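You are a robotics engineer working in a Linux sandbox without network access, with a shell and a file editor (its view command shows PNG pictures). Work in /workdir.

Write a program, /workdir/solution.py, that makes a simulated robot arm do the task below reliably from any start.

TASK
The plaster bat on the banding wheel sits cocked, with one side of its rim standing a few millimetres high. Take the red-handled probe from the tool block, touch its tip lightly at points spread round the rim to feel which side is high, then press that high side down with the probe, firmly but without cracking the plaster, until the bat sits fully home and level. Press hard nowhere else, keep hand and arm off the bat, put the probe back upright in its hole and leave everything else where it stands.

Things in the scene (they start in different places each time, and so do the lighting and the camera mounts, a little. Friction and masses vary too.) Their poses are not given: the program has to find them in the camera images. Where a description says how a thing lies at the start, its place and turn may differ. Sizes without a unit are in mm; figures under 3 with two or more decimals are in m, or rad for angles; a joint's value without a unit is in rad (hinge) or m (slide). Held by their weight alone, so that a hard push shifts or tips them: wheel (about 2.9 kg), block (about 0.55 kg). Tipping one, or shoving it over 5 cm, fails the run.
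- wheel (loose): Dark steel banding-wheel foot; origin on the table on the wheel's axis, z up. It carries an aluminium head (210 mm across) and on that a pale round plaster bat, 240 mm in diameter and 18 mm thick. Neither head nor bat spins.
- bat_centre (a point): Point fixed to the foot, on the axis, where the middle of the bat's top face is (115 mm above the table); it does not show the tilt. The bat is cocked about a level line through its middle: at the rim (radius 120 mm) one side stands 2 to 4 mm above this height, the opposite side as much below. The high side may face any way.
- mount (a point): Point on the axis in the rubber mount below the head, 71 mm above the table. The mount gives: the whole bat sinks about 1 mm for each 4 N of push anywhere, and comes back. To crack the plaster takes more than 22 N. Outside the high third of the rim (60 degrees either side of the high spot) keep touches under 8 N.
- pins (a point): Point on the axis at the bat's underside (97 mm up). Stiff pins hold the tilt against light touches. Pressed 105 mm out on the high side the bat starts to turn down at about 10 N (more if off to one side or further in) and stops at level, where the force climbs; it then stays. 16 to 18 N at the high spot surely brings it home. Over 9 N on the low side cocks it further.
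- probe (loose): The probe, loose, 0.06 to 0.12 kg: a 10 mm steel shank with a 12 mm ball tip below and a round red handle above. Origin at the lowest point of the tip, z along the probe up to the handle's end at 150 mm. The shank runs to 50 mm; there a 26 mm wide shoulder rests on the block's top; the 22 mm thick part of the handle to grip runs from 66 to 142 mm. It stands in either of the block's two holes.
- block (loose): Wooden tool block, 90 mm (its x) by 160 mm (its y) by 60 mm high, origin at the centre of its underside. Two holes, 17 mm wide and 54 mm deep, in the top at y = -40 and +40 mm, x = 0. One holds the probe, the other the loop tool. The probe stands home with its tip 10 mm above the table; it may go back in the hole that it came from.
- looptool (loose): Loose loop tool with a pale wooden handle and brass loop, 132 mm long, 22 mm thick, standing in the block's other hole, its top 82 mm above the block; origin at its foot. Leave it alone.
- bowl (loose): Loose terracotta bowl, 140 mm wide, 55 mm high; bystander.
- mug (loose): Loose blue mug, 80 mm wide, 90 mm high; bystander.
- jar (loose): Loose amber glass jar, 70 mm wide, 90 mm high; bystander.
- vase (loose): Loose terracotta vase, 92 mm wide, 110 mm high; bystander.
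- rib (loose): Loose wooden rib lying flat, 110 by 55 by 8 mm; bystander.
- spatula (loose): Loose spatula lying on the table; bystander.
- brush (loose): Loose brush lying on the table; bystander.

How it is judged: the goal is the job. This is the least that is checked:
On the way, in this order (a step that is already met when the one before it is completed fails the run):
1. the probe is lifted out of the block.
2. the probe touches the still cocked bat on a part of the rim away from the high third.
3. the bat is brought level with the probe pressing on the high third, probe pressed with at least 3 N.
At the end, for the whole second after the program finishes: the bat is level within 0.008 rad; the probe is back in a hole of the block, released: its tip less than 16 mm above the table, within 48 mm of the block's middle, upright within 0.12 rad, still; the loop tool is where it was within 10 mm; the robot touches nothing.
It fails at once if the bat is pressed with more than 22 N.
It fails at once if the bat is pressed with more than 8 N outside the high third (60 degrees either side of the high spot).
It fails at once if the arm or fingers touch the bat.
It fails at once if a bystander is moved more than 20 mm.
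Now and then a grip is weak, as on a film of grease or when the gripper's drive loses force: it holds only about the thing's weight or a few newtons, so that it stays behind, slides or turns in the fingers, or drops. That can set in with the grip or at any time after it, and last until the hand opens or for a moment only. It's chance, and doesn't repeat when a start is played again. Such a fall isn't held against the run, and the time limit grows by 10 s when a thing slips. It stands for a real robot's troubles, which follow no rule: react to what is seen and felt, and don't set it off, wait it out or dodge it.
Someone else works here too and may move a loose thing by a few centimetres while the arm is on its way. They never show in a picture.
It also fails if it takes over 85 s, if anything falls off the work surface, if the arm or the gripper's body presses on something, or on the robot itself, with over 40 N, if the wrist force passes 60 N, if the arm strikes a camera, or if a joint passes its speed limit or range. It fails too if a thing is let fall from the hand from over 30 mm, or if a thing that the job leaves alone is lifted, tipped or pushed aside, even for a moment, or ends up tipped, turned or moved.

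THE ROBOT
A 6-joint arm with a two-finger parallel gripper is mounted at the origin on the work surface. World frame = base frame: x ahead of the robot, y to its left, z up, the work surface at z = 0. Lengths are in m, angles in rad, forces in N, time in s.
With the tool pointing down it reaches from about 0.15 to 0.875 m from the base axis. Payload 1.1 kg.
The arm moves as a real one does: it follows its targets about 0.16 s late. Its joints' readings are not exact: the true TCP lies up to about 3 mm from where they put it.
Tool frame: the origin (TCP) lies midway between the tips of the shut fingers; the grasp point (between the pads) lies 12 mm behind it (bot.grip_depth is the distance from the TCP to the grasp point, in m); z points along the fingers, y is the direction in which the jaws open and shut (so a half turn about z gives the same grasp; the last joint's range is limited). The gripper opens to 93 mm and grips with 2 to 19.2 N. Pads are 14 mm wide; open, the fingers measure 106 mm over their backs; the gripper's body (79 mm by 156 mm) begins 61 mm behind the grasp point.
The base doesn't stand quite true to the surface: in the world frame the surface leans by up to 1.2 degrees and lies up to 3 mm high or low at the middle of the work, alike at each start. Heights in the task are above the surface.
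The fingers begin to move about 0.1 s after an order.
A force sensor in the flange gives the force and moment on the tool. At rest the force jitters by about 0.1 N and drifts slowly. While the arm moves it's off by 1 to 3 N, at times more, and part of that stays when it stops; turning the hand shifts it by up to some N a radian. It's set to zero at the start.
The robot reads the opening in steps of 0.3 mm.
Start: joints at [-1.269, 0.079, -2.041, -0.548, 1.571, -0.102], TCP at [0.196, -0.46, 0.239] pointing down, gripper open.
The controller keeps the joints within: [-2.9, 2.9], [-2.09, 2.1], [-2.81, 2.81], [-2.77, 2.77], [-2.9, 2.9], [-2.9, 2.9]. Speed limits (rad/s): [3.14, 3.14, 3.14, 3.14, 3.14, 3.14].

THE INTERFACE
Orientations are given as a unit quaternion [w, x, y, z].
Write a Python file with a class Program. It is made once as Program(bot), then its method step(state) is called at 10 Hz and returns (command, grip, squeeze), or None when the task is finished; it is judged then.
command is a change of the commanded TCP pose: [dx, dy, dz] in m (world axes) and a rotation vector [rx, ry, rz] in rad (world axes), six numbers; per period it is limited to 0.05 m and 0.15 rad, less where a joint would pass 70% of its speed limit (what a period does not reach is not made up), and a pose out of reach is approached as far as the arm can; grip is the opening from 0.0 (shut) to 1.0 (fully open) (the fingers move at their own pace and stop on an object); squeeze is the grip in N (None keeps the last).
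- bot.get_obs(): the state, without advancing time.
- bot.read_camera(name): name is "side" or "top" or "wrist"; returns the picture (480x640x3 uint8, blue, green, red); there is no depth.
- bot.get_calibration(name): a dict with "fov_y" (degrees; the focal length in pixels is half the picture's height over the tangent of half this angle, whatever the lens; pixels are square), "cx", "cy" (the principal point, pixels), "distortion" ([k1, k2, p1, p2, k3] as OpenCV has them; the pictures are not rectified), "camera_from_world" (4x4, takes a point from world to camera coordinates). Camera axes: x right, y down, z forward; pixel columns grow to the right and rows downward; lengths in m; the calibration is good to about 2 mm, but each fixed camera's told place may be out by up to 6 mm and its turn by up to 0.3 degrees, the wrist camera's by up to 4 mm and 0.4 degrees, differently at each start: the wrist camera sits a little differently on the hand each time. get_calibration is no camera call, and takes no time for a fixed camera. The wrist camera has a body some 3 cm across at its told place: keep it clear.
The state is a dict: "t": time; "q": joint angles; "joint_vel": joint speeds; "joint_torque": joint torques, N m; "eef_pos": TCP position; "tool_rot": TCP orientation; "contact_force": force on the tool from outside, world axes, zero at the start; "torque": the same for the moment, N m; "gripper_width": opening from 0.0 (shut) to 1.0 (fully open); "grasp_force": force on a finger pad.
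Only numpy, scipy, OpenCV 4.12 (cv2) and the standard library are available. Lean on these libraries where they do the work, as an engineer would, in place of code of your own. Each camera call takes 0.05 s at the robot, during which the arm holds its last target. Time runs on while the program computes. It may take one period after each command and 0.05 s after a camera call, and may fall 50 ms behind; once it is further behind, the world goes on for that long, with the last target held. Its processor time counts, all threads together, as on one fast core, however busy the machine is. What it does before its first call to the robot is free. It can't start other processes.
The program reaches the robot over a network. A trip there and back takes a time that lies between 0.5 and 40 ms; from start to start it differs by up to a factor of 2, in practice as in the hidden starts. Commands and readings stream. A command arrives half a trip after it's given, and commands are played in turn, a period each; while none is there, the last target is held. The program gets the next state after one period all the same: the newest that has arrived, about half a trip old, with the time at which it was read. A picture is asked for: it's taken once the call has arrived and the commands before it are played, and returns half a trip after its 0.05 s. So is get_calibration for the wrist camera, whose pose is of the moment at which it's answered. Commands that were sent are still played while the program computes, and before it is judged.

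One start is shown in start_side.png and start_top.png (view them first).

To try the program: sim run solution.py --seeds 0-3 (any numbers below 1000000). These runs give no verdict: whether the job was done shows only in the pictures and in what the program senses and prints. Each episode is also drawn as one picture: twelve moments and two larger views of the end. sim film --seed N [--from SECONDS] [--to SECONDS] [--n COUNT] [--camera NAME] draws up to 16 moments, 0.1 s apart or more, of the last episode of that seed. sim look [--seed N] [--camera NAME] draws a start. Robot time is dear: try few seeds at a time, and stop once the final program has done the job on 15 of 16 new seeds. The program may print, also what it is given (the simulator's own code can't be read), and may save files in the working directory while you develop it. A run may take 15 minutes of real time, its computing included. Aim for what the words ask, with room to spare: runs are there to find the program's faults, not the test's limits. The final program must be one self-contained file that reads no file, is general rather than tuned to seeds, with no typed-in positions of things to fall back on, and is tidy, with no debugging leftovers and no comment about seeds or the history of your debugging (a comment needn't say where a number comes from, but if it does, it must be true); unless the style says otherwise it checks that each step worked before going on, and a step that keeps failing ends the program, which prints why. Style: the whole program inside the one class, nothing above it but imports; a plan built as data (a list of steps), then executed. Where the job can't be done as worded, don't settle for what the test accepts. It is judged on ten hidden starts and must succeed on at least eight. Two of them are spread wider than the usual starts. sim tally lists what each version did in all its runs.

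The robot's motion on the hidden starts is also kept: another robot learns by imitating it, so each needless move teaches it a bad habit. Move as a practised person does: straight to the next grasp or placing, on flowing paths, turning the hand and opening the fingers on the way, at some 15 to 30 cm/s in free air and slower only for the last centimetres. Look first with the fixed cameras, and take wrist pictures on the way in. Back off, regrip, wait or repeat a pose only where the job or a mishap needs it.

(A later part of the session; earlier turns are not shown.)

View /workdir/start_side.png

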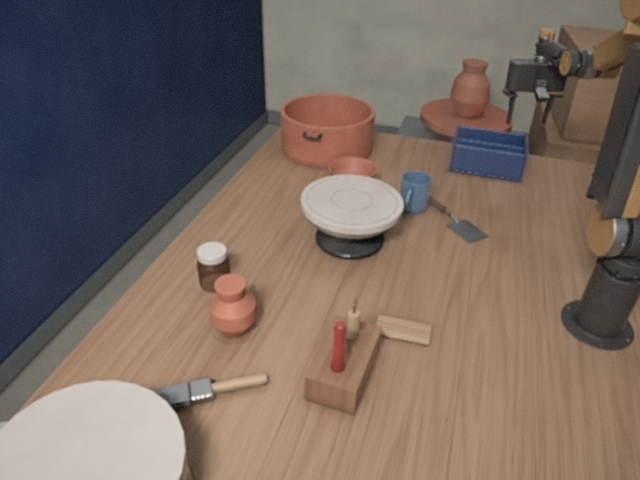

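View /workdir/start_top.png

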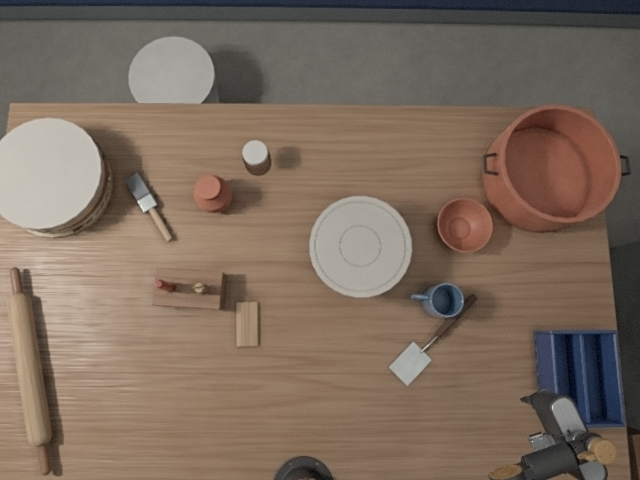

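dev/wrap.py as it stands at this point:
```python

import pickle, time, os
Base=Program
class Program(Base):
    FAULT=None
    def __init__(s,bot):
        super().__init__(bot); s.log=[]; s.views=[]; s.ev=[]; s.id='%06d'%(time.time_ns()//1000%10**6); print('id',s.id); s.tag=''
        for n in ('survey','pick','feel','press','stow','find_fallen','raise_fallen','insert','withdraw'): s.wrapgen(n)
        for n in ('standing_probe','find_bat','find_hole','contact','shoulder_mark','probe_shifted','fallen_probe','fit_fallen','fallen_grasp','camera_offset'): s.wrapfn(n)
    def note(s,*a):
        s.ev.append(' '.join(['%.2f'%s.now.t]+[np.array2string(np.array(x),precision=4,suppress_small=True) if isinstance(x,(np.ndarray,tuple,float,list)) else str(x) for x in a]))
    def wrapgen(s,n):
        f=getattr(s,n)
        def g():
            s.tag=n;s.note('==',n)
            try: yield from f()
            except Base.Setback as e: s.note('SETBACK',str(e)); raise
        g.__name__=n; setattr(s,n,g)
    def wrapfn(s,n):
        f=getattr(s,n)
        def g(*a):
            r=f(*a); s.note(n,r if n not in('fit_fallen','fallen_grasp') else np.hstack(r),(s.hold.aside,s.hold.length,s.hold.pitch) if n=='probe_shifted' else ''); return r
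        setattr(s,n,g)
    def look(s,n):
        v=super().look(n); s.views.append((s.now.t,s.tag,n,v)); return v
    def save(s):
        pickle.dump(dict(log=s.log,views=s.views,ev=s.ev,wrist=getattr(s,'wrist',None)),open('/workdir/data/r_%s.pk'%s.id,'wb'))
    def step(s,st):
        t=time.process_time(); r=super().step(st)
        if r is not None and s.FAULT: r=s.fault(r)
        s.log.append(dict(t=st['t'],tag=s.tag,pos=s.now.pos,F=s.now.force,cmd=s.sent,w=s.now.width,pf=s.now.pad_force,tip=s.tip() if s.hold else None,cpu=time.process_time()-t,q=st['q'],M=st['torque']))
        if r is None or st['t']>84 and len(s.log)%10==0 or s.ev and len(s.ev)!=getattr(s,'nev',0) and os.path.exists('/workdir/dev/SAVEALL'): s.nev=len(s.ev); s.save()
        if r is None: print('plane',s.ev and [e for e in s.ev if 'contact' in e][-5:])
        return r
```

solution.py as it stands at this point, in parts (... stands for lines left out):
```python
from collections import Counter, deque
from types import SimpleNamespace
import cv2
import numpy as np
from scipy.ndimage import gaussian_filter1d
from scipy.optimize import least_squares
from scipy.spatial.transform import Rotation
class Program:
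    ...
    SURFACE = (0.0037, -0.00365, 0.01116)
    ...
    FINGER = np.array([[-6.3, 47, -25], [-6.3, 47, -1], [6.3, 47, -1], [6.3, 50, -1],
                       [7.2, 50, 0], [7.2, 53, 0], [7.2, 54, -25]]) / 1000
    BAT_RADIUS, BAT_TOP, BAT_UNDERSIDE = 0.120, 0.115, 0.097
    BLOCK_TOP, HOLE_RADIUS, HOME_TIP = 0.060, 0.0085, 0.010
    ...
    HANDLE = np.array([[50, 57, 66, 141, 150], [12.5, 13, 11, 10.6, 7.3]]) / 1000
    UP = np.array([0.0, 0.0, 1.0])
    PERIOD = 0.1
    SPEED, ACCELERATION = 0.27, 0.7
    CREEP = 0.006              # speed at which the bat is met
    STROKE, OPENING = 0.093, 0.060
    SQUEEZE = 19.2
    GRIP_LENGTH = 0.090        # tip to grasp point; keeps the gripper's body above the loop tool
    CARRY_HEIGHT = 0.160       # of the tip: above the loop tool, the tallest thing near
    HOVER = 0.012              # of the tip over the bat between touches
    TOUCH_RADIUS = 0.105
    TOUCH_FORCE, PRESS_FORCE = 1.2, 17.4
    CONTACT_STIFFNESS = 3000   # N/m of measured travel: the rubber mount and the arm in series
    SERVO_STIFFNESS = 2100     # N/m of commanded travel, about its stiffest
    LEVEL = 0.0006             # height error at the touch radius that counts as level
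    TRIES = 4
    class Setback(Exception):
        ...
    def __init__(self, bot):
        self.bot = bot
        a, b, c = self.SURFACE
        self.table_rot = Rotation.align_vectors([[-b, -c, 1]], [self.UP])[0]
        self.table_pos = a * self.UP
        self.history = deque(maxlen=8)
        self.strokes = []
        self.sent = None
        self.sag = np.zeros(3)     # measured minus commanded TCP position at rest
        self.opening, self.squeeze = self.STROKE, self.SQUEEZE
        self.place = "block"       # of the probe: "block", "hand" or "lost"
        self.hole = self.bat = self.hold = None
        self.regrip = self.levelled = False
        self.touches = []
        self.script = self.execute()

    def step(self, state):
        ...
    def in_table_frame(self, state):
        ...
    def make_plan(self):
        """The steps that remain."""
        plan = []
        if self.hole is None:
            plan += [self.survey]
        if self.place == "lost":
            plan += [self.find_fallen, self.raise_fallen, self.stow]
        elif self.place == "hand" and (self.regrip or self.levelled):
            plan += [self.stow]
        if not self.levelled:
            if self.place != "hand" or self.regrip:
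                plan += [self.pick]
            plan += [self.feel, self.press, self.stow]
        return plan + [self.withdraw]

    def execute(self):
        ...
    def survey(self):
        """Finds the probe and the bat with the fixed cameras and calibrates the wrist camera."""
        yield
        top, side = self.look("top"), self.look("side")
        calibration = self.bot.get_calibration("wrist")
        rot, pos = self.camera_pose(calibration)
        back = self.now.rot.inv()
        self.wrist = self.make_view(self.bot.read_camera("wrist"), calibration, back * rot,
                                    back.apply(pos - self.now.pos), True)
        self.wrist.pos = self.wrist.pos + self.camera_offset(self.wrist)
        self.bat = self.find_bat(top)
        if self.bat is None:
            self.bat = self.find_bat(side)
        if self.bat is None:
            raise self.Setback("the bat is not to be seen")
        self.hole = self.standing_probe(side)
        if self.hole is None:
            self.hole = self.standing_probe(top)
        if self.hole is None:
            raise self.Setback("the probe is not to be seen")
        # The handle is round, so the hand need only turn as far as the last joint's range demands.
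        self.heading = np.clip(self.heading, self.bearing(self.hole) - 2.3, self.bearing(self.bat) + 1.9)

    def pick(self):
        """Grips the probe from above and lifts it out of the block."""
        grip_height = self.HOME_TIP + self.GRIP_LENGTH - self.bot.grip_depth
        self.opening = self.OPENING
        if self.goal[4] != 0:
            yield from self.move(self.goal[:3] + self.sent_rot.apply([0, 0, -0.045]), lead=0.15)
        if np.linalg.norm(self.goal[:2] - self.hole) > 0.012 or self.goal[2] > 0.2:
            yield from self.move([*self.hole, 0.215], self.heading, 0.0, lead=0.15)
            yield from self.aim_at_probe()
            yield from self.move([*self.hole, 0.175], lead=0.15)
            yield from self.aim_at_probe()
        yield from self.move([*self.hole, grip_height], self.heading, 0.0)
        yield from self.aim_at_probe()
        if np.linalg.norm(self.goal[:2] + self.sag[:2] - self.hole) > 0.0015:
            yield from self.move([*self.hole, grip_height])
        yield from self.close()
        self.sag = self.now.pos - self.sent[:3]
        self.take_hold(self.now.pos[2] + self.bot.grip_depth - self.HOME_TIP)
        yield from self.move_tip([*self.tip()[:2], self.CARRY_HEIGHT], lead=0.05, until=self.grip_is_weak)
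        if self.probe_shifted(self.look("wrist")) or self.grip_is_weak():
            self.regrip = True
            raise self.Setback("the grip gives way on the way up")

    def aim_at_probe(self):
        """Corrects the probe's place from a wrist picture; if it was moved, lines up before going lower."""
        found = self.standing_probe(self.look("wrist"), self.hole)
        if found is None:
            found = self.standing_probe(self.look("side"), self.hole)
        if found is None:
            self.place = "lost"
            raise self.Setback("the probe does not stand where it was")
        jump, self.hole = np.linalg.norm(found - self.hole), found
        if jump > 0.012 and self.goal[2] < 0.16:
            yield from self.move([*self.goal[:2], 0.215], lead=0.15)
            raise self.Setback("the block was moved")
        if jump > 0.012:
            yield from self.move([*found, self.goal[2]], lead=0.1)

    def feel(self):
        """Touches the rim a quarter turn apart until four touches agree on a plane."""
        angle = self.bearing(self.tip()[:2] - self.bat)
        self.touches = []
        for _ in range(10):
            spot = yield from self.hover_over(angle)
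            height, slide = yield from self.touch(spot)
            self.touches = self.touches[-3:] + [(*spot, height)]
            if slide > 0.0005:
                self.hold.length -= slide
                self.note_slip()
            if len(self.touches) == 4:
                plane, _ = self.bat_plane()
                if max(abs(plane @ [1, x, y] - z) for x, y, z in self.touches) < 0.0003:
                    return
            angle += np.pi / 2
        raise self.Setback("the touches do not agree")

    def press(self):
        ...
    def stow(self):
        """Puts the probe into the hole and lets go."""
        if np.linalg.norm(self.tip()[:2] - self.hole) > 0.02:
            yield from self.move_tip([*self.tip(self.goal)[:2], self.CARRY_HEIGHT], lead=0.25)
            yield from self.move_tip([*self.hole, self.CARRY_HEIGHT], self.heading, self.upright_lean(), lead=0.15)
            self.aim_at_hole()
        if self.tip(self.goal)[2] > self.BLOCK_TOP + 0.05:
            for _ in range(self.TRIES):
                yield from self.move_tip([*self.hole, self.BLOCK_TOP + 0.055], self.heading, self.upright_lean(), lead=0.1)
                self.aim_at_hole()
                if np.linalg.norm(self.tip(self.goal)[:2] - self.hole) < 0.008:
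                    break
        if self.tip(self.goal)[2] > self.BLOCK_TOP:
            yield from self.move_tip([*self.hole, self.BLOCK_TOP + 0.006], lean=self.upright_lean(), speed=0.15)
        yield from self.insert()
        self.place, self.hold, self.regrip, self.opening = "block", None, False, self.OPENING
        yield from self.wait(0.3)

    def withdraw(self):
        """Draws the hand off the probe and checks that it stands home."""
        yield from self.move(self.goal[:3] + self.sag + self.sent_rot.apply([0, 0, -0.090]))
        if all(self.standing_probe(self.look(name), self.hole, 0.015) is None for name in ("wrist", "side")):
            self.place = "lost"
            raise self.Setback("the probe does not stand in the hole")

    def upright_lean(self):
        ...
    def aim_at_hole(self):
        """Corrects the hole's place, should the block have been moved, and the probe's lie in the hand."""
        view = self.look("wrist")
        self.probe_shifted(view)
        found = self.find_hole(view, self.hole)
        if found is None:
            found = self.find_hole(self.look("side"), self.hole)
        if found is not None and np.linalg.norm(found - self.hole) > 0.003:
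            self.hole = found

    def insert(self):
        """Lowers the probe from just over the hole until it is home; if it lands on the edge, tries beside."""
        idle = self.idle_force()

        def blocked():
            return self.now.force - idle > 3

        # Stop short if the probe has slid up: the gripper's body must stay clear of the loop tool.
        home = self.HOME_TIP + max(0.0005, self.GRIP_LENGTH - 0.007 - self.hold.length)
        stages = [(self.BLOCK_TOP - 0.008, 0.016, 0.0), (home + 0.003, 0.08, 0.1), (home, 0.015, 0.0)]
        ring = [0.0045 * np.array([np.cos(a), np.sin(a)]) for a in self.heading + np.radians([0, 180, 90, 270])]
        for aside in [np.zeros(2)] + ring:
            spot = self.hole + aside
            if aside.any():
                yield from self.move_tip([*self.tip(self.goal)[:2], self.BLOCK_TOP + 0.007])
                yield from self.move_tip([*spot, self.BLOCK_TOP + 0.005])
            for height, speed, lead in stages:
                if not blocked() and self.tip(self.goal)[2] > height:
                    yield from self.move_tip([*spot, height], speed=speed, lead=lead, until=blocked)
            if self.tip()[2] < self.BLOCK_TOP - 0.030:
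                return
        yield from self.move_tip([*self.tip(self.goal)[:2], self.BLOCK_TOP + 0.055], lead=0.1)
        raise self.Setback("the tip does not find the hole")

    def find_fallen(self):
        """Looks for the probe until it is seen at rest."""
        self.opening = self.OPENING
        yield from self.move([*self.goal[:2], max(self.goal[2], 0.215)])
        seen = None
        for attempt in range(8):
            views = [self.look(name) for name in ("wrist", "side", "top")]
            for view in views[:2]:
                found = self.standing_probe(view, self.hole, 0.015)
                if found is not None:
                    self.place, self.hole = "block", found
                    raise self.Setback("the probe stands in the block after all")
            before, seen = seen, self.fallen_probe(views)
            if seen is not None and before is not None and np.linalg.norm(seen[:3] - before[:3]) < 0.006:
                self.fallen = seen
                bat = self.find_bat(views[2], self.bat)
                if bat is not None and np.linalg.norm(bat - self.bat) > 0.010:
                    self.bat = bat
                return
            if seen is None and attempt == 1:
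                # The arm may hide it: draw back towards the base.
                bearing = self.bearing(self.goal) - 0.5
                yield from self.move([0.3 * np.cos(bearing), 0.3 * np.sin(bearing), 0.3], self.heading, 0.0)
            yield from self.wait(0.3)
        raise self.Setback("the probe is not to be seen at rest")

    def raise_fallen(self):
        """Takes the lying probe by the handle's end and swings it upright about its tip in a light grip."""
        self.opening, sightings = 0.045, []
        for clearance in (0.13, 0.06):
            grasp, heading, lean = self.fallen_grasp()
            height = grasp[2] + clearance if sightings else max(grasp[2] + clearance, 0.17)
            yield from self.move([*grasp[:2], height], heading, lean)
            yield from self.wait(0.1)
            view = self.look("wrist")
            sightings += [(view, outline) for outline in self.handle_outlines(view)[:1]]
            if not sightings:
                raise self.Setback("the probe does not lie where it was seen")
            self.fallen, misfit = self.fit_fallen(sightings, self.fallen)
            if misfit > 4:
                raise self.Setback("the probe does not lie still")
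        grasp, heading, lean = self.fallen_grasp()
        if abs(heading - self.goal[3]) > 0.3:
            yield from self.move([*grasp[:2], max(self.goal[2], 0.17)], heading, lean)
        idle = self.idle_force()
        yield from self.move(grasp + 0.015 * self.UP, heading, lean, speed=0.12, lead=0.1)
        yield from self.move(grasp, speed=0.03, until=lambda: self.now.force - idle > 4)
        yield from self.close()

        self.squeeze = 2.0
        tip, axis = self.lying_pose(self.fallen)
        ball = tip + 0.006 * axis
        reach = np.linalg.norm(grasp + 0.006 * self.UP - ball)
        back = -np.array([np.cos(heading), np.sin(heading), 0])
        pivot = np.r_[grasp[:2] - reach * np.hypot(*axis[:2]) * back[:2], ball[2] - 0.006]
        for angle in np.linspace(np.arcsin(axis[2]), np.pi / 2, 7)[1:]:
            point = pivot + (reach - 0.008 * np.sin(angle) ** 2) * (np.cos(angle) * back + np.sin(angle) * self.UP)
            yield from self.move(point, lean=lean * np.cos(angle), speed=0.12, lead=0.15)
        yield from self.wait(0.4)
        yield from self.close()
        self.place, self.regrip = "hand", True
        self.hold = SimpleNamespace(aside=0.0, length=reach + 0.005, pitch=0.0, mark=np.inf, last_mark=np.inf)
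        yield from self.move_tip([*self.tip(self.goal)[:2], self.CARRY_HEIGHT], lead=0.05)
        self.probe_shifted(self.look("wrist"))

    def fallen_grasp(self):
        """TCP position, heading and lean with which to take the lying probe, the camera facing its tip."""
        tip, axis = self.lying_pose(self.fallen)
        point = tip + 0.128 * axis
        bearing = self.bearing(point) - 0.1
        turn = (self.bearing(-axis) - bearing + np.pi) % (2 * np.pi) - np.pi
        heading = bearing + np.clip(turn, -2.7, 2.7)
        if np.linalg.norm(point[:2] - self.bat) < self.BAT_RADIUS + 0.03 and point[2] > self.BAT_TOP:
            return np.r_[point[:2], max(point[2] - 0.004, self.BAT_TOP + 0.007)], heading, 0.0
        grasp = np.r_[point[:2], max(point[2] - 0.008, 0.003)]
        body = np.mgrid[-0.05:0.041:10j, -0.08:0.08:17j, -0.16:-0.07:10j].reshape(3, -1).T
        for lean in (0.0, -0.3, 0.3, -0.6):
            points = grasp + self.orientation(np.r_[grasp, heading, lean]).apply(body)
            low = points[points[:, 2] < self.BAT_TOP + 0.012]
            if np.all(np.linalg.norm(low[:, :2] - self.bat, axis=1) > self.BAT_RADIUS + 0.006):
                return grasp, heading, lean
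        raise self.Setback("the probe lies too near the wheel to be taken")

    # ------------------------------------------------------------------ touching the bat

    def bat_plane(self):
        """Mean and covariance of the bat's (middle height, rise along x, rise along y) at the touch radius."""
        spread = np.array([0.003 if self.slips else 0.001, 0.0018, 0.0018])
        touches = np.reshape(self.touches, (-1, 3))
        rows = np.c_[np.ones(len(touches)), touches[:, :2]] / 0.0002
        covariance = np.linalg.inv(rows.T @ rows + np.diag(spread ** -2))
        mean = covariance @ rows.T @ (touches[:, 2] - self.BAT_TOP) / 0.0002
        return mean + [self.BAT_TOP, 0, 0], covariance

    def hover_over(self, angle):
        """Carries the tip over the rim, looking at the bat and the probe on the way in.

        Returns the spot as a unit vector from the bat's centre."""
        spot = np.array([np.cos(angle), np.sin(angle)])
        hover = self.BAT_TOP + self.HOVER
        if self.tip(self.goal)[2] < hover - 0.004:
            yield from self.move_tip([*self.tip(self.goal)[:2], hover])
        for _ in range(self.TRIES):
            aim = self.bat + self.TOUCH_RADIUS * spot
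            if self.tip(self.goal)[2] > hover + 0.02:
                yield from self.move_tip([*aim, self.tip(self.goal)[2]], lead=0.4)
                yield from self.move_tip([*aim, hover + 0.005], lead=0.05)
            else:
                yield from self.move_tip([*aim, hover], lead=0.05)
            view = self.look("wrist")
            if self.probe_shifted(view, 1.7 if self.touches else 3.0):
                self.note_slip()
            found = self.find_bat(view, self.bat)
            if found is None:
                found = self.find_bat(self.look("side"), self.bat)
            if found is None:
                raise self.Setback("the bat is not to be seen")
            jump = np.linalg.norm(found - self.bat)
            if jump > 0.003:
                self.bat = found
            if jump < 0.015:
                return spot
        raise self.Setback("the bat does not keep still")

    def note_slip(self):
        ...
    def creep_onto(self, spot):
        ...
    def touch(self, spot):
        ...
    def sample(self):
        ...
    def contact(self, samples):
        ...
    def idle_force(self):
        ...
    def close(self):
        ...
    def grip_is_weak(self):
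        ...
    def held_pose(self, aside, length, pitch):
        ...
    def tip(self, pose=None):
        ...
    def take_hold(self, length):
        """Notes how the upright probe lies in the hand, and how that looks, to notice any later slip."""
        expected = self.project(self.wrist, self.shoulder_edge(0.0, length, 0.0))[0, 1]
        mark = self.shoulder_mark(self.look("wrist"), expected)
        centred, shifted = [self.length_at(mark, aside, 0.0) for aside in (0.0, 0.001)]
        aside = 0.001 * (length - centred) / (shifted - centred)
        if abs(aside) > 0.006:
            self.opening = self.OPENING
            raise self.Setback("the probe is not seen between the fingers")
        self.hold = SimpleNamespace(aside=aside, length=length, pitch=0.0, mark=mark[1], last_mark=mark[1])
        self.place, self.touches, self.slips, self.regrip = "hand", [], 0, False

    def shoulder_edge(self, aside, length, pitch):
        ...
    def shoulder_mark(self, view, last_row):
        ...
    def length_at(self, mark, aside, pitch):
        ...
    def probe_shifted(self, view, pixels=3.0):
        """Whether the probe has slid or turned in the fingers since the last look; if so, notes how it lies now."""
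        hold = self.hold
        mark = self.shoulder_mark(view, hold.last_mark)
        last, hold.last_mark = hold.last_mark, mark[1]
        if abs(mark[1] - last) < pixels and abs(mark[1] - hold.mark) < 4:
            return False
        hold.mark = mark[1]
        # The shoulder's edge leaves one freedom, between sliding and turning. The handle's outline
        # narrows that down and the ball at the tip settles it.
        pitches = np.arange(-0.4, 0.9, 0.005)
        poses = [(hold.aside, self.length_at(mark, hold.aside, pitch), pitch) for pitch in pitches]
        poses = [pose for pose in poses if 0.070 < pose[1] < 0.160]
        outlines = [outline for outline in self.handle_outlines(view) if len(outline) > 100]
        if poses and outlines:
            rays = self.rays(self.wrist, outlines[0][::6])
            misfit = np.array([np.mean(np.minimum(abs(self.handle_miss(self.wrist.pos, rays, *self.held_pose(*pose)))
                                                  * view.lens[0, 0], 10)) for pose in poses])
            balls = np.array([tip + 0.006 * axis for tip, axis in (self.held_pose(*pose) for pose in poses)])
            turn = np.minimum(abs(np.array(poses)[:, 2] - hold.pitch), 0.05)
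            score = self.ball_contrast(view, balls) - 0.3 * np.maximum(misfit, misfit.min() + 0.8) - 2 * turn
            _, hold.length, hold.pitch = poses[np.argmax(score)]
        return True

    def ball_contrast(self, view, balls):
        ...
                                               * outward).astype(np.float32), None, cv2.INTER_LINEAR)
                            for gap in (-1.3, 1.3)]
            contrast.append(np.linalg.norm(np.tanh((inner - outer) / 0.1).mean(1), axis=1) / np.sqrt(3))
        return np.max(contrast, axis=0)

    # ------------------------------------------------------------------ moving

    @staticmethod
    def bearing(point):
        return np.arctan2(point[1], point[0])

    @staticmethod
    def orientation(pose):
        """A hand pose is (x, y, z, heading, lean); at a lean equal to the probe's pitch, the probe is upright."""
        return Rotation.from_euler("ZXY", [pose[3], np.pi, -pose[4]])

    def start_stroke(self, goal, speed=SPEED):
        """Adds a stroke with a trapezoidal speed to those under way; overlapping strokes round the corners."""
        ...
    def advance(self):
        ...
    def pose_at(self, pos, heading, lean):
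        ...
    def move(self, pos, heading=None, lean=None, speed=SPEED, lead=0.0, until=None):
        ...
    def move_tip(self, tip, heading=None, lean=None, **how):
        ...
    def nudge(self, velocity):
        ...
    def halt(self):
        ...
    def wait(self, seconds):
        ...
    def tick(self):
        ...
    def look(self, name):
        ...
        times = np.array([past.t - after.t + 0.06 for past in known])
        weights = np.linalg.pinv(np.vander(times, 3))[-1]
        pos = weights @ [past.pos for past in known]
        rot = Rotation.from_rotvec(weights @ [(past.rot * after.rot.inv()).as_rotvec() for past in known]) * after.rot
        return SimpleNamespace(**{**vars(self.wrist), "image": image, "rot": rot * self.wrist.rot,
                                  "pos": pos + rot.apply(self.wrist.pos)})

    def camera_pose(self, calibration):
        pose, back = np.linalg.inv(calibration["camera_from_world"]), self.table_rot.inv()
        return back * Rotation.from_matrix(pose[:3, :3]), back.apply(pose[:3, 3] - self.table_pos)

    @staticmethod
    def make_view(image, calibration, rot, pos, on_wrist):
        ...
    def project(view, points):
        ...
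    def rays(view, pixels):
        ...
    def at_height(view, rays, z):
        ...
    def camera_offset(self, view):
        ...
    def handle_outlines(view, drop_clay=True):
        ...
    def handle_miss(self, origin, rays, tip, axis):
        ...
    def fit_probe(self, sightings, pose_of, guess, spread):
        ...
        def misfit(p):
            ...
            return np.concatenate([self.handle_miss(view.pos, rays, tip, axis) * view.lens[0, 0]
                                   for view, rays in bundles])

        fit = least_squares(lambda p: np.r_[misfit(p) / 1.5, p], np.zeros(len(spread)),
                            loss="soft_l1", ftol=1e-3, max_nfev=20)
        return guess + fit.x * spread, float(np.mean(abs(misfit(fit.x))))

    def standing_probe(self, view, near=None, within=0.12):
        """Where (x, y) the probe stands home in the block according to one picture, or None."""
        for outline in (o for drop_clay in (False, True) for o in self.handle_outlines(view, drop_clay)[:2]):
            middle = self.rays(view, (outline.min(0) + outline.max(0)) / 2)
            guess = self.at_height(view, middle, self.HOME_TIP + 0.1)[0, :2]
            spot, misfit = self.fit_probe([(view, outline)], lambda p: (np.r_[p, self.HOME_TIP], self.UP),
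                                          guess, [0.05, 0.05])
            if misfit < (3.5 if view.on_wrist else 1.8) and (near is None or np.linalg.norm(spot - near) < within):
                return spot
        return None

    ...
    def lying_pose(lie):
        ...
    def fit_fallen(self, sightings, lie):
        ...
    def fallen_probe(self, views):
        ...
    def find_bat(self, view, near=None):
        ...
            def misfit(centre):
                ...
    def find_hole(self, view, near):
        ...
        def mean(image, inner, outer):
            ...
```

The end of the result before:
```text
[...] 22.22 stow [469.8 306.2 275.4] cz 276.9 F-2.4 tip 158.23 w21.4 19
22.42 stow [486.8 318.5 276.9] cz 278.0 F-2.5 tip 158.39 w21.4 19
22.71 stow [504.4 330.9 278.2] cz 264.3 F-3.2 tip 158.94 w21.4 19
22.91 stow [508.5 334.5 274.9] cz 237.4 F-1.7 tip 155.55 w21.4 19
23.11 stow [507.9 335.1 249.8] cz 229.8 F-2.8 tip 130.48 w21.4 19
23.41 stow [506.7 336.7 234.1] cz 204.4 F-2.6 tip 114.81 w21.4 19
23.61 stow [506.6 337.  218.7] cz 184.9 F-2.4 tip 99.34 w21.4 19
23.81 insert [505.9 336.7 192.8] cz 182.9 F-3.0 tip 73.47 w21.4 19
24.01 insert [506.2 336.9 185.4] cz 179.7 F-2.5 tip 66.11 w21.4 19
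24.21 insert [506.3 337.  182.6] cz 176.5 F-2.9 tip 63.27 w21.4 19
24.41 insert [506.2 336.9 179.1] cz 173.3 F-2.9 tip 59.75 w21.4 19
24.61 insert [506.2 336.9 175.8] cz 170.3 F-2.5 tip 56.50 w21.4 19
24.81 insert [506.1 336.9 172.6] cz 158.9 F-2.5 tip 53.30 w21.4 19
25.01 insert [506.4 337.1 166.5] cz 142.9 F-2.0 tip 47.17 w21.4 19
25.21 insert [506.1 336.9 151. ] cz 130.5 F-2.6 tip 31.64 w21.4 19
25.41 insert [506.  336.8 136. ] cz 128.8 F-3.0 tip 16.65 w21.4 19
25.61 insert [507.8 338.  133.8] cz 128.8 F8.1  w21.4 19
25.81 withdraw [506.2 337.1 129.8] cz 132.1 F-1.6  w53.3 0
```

```bash
cd /workdir; python3 - <<'E'
s=open('solution.py').read()
s=s.replace('''        self.place = "block"       # of the probe: "block", "hand" or "lost"
        self.hole = self.bat = self.hold = None''','''        self.place = "block"       # of the probe: "block", "balanced" on its tip, "hand" or "lost"
        self.stand = None          # its tip, while it stands upright
        self.hole = self.bat = self.hold = None''')
s=s.replace('''        elif self.place == "hand" and (self.regrip or self.levelled):
            plan += [self.stow]
''','''        elif self.place == "hand" and (self.regrip or self.levelled):
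            plan += [self.stow]
        elif self.place == "balanced" and self.levelled:
            plan += [self.pick, self.stow]
''')
a=s.index("        self.hole = self.standing_probe(side)");b=s.index("        # The handle is round")
s=s[:a]+'''        self.stand = self.first_found(self.standing_probe(view, self.HOME_TIP) for view in (side, top))
        if self.stand is None:
            raise self.Setback("the probe is not to be seen")
        self.hole = self.stand[:2]
'''+s[b:]
s=s.replace('''        self.bat = self.find_bat(top)
        if self.bat is None:
            self.bat = self.find_bat(side)
''','''        self.bat = self.first_found(self.find_bat(view) for view in (top, side))
''')
s=s.replace('''            found = self.find_bat(view, self.bat)
            if found is None:
                found = self.find_bat(self.look("side"), self.bat)
''','''            found = self.first_found(self.find_bat(v, self.bat) for v in self.views_from(view))
''')
s=s.replace('''        found = self.find_hole(view, self.hole)
        if found is None:
            found = self.find_hole(self.look("side"), self.hole)
''','''        found = self.first_found(self.find_hole(v, self.hole) for v in self.views_from(view))
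''')
a=s.index("    def pick(self):");b=s.index("    def feel(self)")
s=s[:a]+'''    def pick(self):
        """Grips the standing probe from above and lifts it out."""
        grasp = (self.GRIP_LENGTH - self.bot.grip_depth) * self.UP
        self.opening = self.OPENING
        if self.goal[4] != 0:
            yield from self.move(self.goal[:3] + self.sent_rot.apply([0, 0, -0.045]), lead=0.15)
        if np.linalg.norm(self.goal[:2] - self.stand[:2]) > 0.012 or self.goal[2] > self.stand[2] + 0.19:
            yield from self.move(self.stand + 0.205 * self.UP, self.heading, 0.0, lead=0.15)
            yield from self.aim_at_probe()
            yield from self.move(self.stand + 0.165 * self.UP, lead=0.15)
            yield from self.aim_at_probe()
        yield from self.move(self.stand + grasp, self.heading, 0.0)
        yield from self.aim_at_probe()
        if np.linalg.norm(self.goal[:3] + self.sag - self.stand - grasp) > 0.0017:
            yield from self.move(self.stand + grasp)
        yield from self.close()
        self.sag = self.now.pos - self.sent[:3]
        self.take_hold(self.now.pos[2] + self.bot.grip_depth - self.stand[2])
        yield from self.move_tip([*self.tip()[:2], self.CARRY_HEIGHT], lead=0.05, until=self.grip_is_weak)
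        if self.probe_shifted(self.look("wrist")) or self.grip_is_weak():
            self.regrip = True
            raise self.Setback("the grip gives way on the way up")

    def aim_at_probe(self):
        """Corrects the probe's place from a wrist picture; if it was moved, lines up before going lower."""
        found = self.first_found(self.standing_probe(view, self.stand[2], self.stand[:2])
                                 for view in self.views_from(self.look("wrist")))
        if found is None:
            self.place = "lost"
            raise self.Setback("the probe does not stand where it was")
        jump, self.stand = np.linalg.norm(found - self.stand), found
        if self.place == "block":
            self.hole = found[:2]
        if jump > 0.012 and self.goal[2] < found[2] + 0.15:
            yield from self.move([*self.goal[:2], found[2] + 0.205], lead=0.15)
            raise self.Setback("the probe was moved")
        if jump > 0.012:
            yield from self.move([*found[:2], self.goal[2]], lead=0.1)

'''+s[b:]
s=s.replace('''        self.place, self.hold, self.regrip, self.opening = "block", None, False, self.OPENING
''','''        self.stand = np.r_[self.hole, self.HOME_TIP]
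        self.place, self.hold, self.regrip, self.opening = "block", None, False, self.OPENING
''')
s=s.replace('''        if all(self.standing_probe(self.look(name), self.hole, 0.015) is None for name in ("wrist", "side")):''','''        if all(self.standing_probe(view, self.HOME_TIP, self.hole, 0.015) is None
               for view in self.views_from(self.look("wrist"))):''')
s=s.replace('''(home + 0.003, 0.08, 0.1)''','''(home + doubt, 0.08, 0.1)''').replace('''        stages = [''','''        doubt = 0.003 if self.hold.exact else 0.012
        start = self.tip(self.goal)[:2]
        stages = [''').replace("spot = self.hole + aside","spot = start + aside")
s=s.replace("length=length, pitch=0.0, mark=mark[1], last_mark=mark[1])","length=length, pitch=0.0, exact=True, mark=mark[1], last_mark=mark[1])")
s=s.replace("length=reach + 0.005, pitch=0.0, mark=np.inf, last_mark=np.inf)","length=reach + 0.005, pitch=0.4, exact=False, mark=-99, last_mark=-99)")
s=s.replace("        hold.mark = mark[1]\n","        hold.mark, hold.exact = mark[1], False\n")
s=s.replace("                self.hold.length -= slide\n","                self.hold.length, self.hold.exact = self.hold.length - slide, False\n")
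s=s.replace("0.003 if self.slips else 0.001","0.001 if self.hold.exact else 0.003")
s=s.replace("        yield from self.move_tip([*self.tip(self.goal)[:2], self.CARRY_HEIGHT], lead=0.05)\n        self.probe_shifted","        yield from self.move([*self.goal[:2], self.CARRY_HEIGHT + reach], lead=0.05)\n        self.probe_shifted")
s=s.replace('''            for view in views[:2]:
                found = self.standing_probe(view, self.hole, 0.015)
                if found is not None:
                    self.place, self.hole = "block", found
                    raise self.Setback("the probe stands in the block after all")
''','''            self.stand = self.upright_probe(*views[:2])
            if self.stand is not None:
                self.place = "block" if self.stand[2] == self.HOME_TIP else "balanced"
                raise self.Setback("the probe still stands upright")
''')
s=s.replace('''        yield from self.move([*self.goal[:2], max(self.goal[2], 0.215)])
        seen''','''        yield from self.move([*self.goal[:2], max(self.goal[2], 0.23)])
        seen''')
a=s.index("    def fallen_grasp");b=s.index("    # ------------------------------------------------------------------ touching")
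s=s[:a]+'''    def fallen_grasp(self):
        """TCP position, heading and lean with which to take the lying probe, the camera towards its tip."""
        tip, axis = self.lying_pose(self.fallen)
        bearing = self.bearing(self.fallen) - 0.1
        turn = (self.bearing(-axis) - bearing + np.pi) % (2 * np.pi) - np.pi
        heading = bearing + np.clip(turn, -2.65, 2.65)
        if np.linalg.norm(self.fallen[:2] - self.bat) < self.BAT_RADIUS + 0.03 and self.fallen[2] > self.BAT_TOP:
            point = tip + 0.128 * axis
            return np.r_[point[:2], max(point[2] - 0.004, self.BAT_TOP + 0.007)], heading, 0.0
        body = np.mgrid[-0.05:0.04:10j, -0.08:0.08:17j, -0.16:-0.07:10j].reshape(3, -1).T
        for lean in (0.0, -0.3, 0.3, -0.6, 0.6):
            for along in (0.128, 0.110):
                point = tip + along * axis
                grasp = np.r_[point[:2], max(point[2] - 0.008, 0.003 + 0.007 * abs(lean))]
                points = grasp + self.orientation(np.r_[grasp, heading, lean]).apply(body)
                low = points[points[:, 2] < self.BAT_TOP + 0.012]
                if np.all(np.linalg.norm(low[:, :2] - self.bat, axis=1) > self.BAT_RADIUS + 0.006):
                    return grasp, heading, lean
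        raise self.Setback("the probe lies too near the wheel to be taken")

'''+s[b:]
a=s.index("    def standing_probe");b=s.index("    @staticmethod\n    def lying_pose")
s=s[:a]+'''    def standing_probe(self, view, height, near=None, within=0.12):
        """The tip of the probe, if one picture shows it upright with its tip at that height, or None."""
        for outline in (o for drop_clay in (False, True) for o in self.handle_outlines(view, drop_clay)[:2]):
            middle = self.rays(view, (outline.min(0) + outline.max(0)) / 2)
            guess = self.at_height(view, middle, height + 0.1)[0, :2]
            if near is not None and np.linalg.norm(guess - near) > within + 0.05:
                continue
            spot, misfit = self.fit_probe([(view, outline)], lambda p: (np.r_[p, height], self.UP),
                                          guess, [0.05, 0.05])
            if misfit < (3.5 if view.on_wrist else 1.8) and (near is None or np.linalg.norm(spot - near) < within):
                return np.r_[spot, height]
        return None

    def upright_probe(self, wrist, side):
        """The tip of a probe that left the hand but stands, in its hole or on the table, block or bat; or None."""
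        for view in (wrist, side):
            home = self.standing_probe(view, self.HOME_TIP, self.hole, 0.015)
            if home is not None:
                return home
        for height in (0.0, self.BLOCK_TOP, self.BAT_TOP):
            spot = self.standing_probe(side, height)
            if spot is not None and self.standing_probe(wrist, height, spot[:2], 0.020) is not None:
                return spot
        return None

'''+s[b:]
s=s.replace('''    def camera_pose(''','''    def views_from(self, view):
        """A picture and, should that not do, one from the side camera."""
        yield view
        yield self.look("side")

    @staticmethod
    def first_found(results):
        return next((result for result in results if result is not None), None)

    def camera_pose(''')
open('solution.py','w').write(s)
w=open('dev/wrap.py').read()
w=w.replace("    def wrapgen","        with open('/workdir/data/e_%s.txt'%s.id,'a') as f: f.write(s.ev[-1]+'\\n')\n    def wrapgen")
w=w.replace("        if r is None: print('plane',s.ev and [e for e in s.ev if 'contact' in e][-5:])\n","")
open('dev/wrap.py','w').write(w)
E
rm dev/SAVEALL; cat solution.py dev/wrap.py > dev/try.py; time sim run dev/try.py --seeds 9-20 | grep -v drawn
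```

```text
seed 9: ran (30.16 s)
  peaks (forces smoothed over 0.04 s; joint_speed as a share of its limit): {'wrist_N': 16.78, 'joint_speed': 0.29}
  printed:
    id 765510
    Done: the bat is level and the probe is back in the block.
seed 10: ran (32.81 s)
  peaks (forces smoothed over 0.04 s; joint_speed as a share of its limit): {'wrist_N': 16.73, 'joint_speed': 0.22}
  printed:
    id 471671
    Done: the bat is level and the probe is back in the block.
seed 11: ran (29.57 s)
  peaks (forces smoothed over 0.04 s; joint_speed as a share of its limit): {'wrist_N': 16.86, 'joint_speed': 0.25}
  printed:
    id 562595
    Done: the bat is level and the probe is back in the block.
seed 12: ran (32.76 s)
  peaks (forces smoothed over 0.04 s; joint_speed as a share of its limit): {'wrist_N': 16.78, 'joint_speed': 0.28}
  printed:
    id 991859
    Done: the bat is level and the probe is back in the block.
seed 13: ran (29.96 s)
  peaks (forces smoothed over 0.04 s; joint_speed as a share of its limit): {'wrist_N': 16.71, 'joint_speed': 0.27}; upsets: ['wheel was moved 32 mm at 7.3 s']
  printed:
    id 316036
    Done: the bat is level and the probe is back in the block.
seed 14: ran (30.36 s)
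  peaks (forces smoothed over 0.04 s; joint_speed as a share of its limit): {'wrist_N': 16.59, 'joint_speed': 0.29}
  printed:
    id 003890
    Done: the bat is level and the probe is back in the block.
seed 15: ran (31.56 s)
  peaks (forces smoothed over 0.04 s; joint_speed as a share of its limit): {'wrist_N': 16.2, 'joint_speed': 0.3}
  printed:
    id 218288
    Done: the bat is level and the probe is back in the block.
seed 16: ran (31.55 s)
  peaks (forces smoothed over 0.04 s; joint_speed as a share of its limit): {'wrist_N': 16.59, 'joint_speed': 0.27}; upsets: ['wheel was moved 20 mm at 8.1 s']
  printed:
    id 970715
    Done: the bat is level and the probe is back in the block.
seed 17: ran (31.63 s, 0.12 s of it while the program computed)
  peaks (forces smoothed over 0.04 s; joint_speed as a share of its limit): {'wrist_N': 17.21, 'joint_speed': 0.26}
  printed:
    id 757518
    Done: the bat is level and the probe is back in the block.
seed 18: ran (31.16 s)
  peaks (forces smoothed over 0.04 s; joint_speed as a share of its limit): {'wrist_N': 16.74, 'joint_speed': 0.28}; upsets: ['wheel was moved 35 mm at 20.5 s']
  printed:
    id 593056
    Done: the bat is level and the probe is back in the block.
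seed 19: ran (29.96 s)
  peaks (forces smoothed over 0.04 s; joint_speed as a share of its limit): {'wrist_N': 16.75, 'joint_speed': 0.24}
  printed:
    id 311241
    Done: the bat is level and the probe is back in the block.
seed 20: ran (33.42 s)
  peaks (forces smoothed over 0.04 s; joint_speed as a share of its limit): {'wrist_N': 17.29, 'joint_speed': 0.31}; upsets: ['wheel was moved 26 mm at 8.6 s']
  printed:
    id 243356
    Done: the bat is level and the probe is back in the block.
12 run

real	4m37.289s
user	0m0.078s
sys	0m0.030s
```

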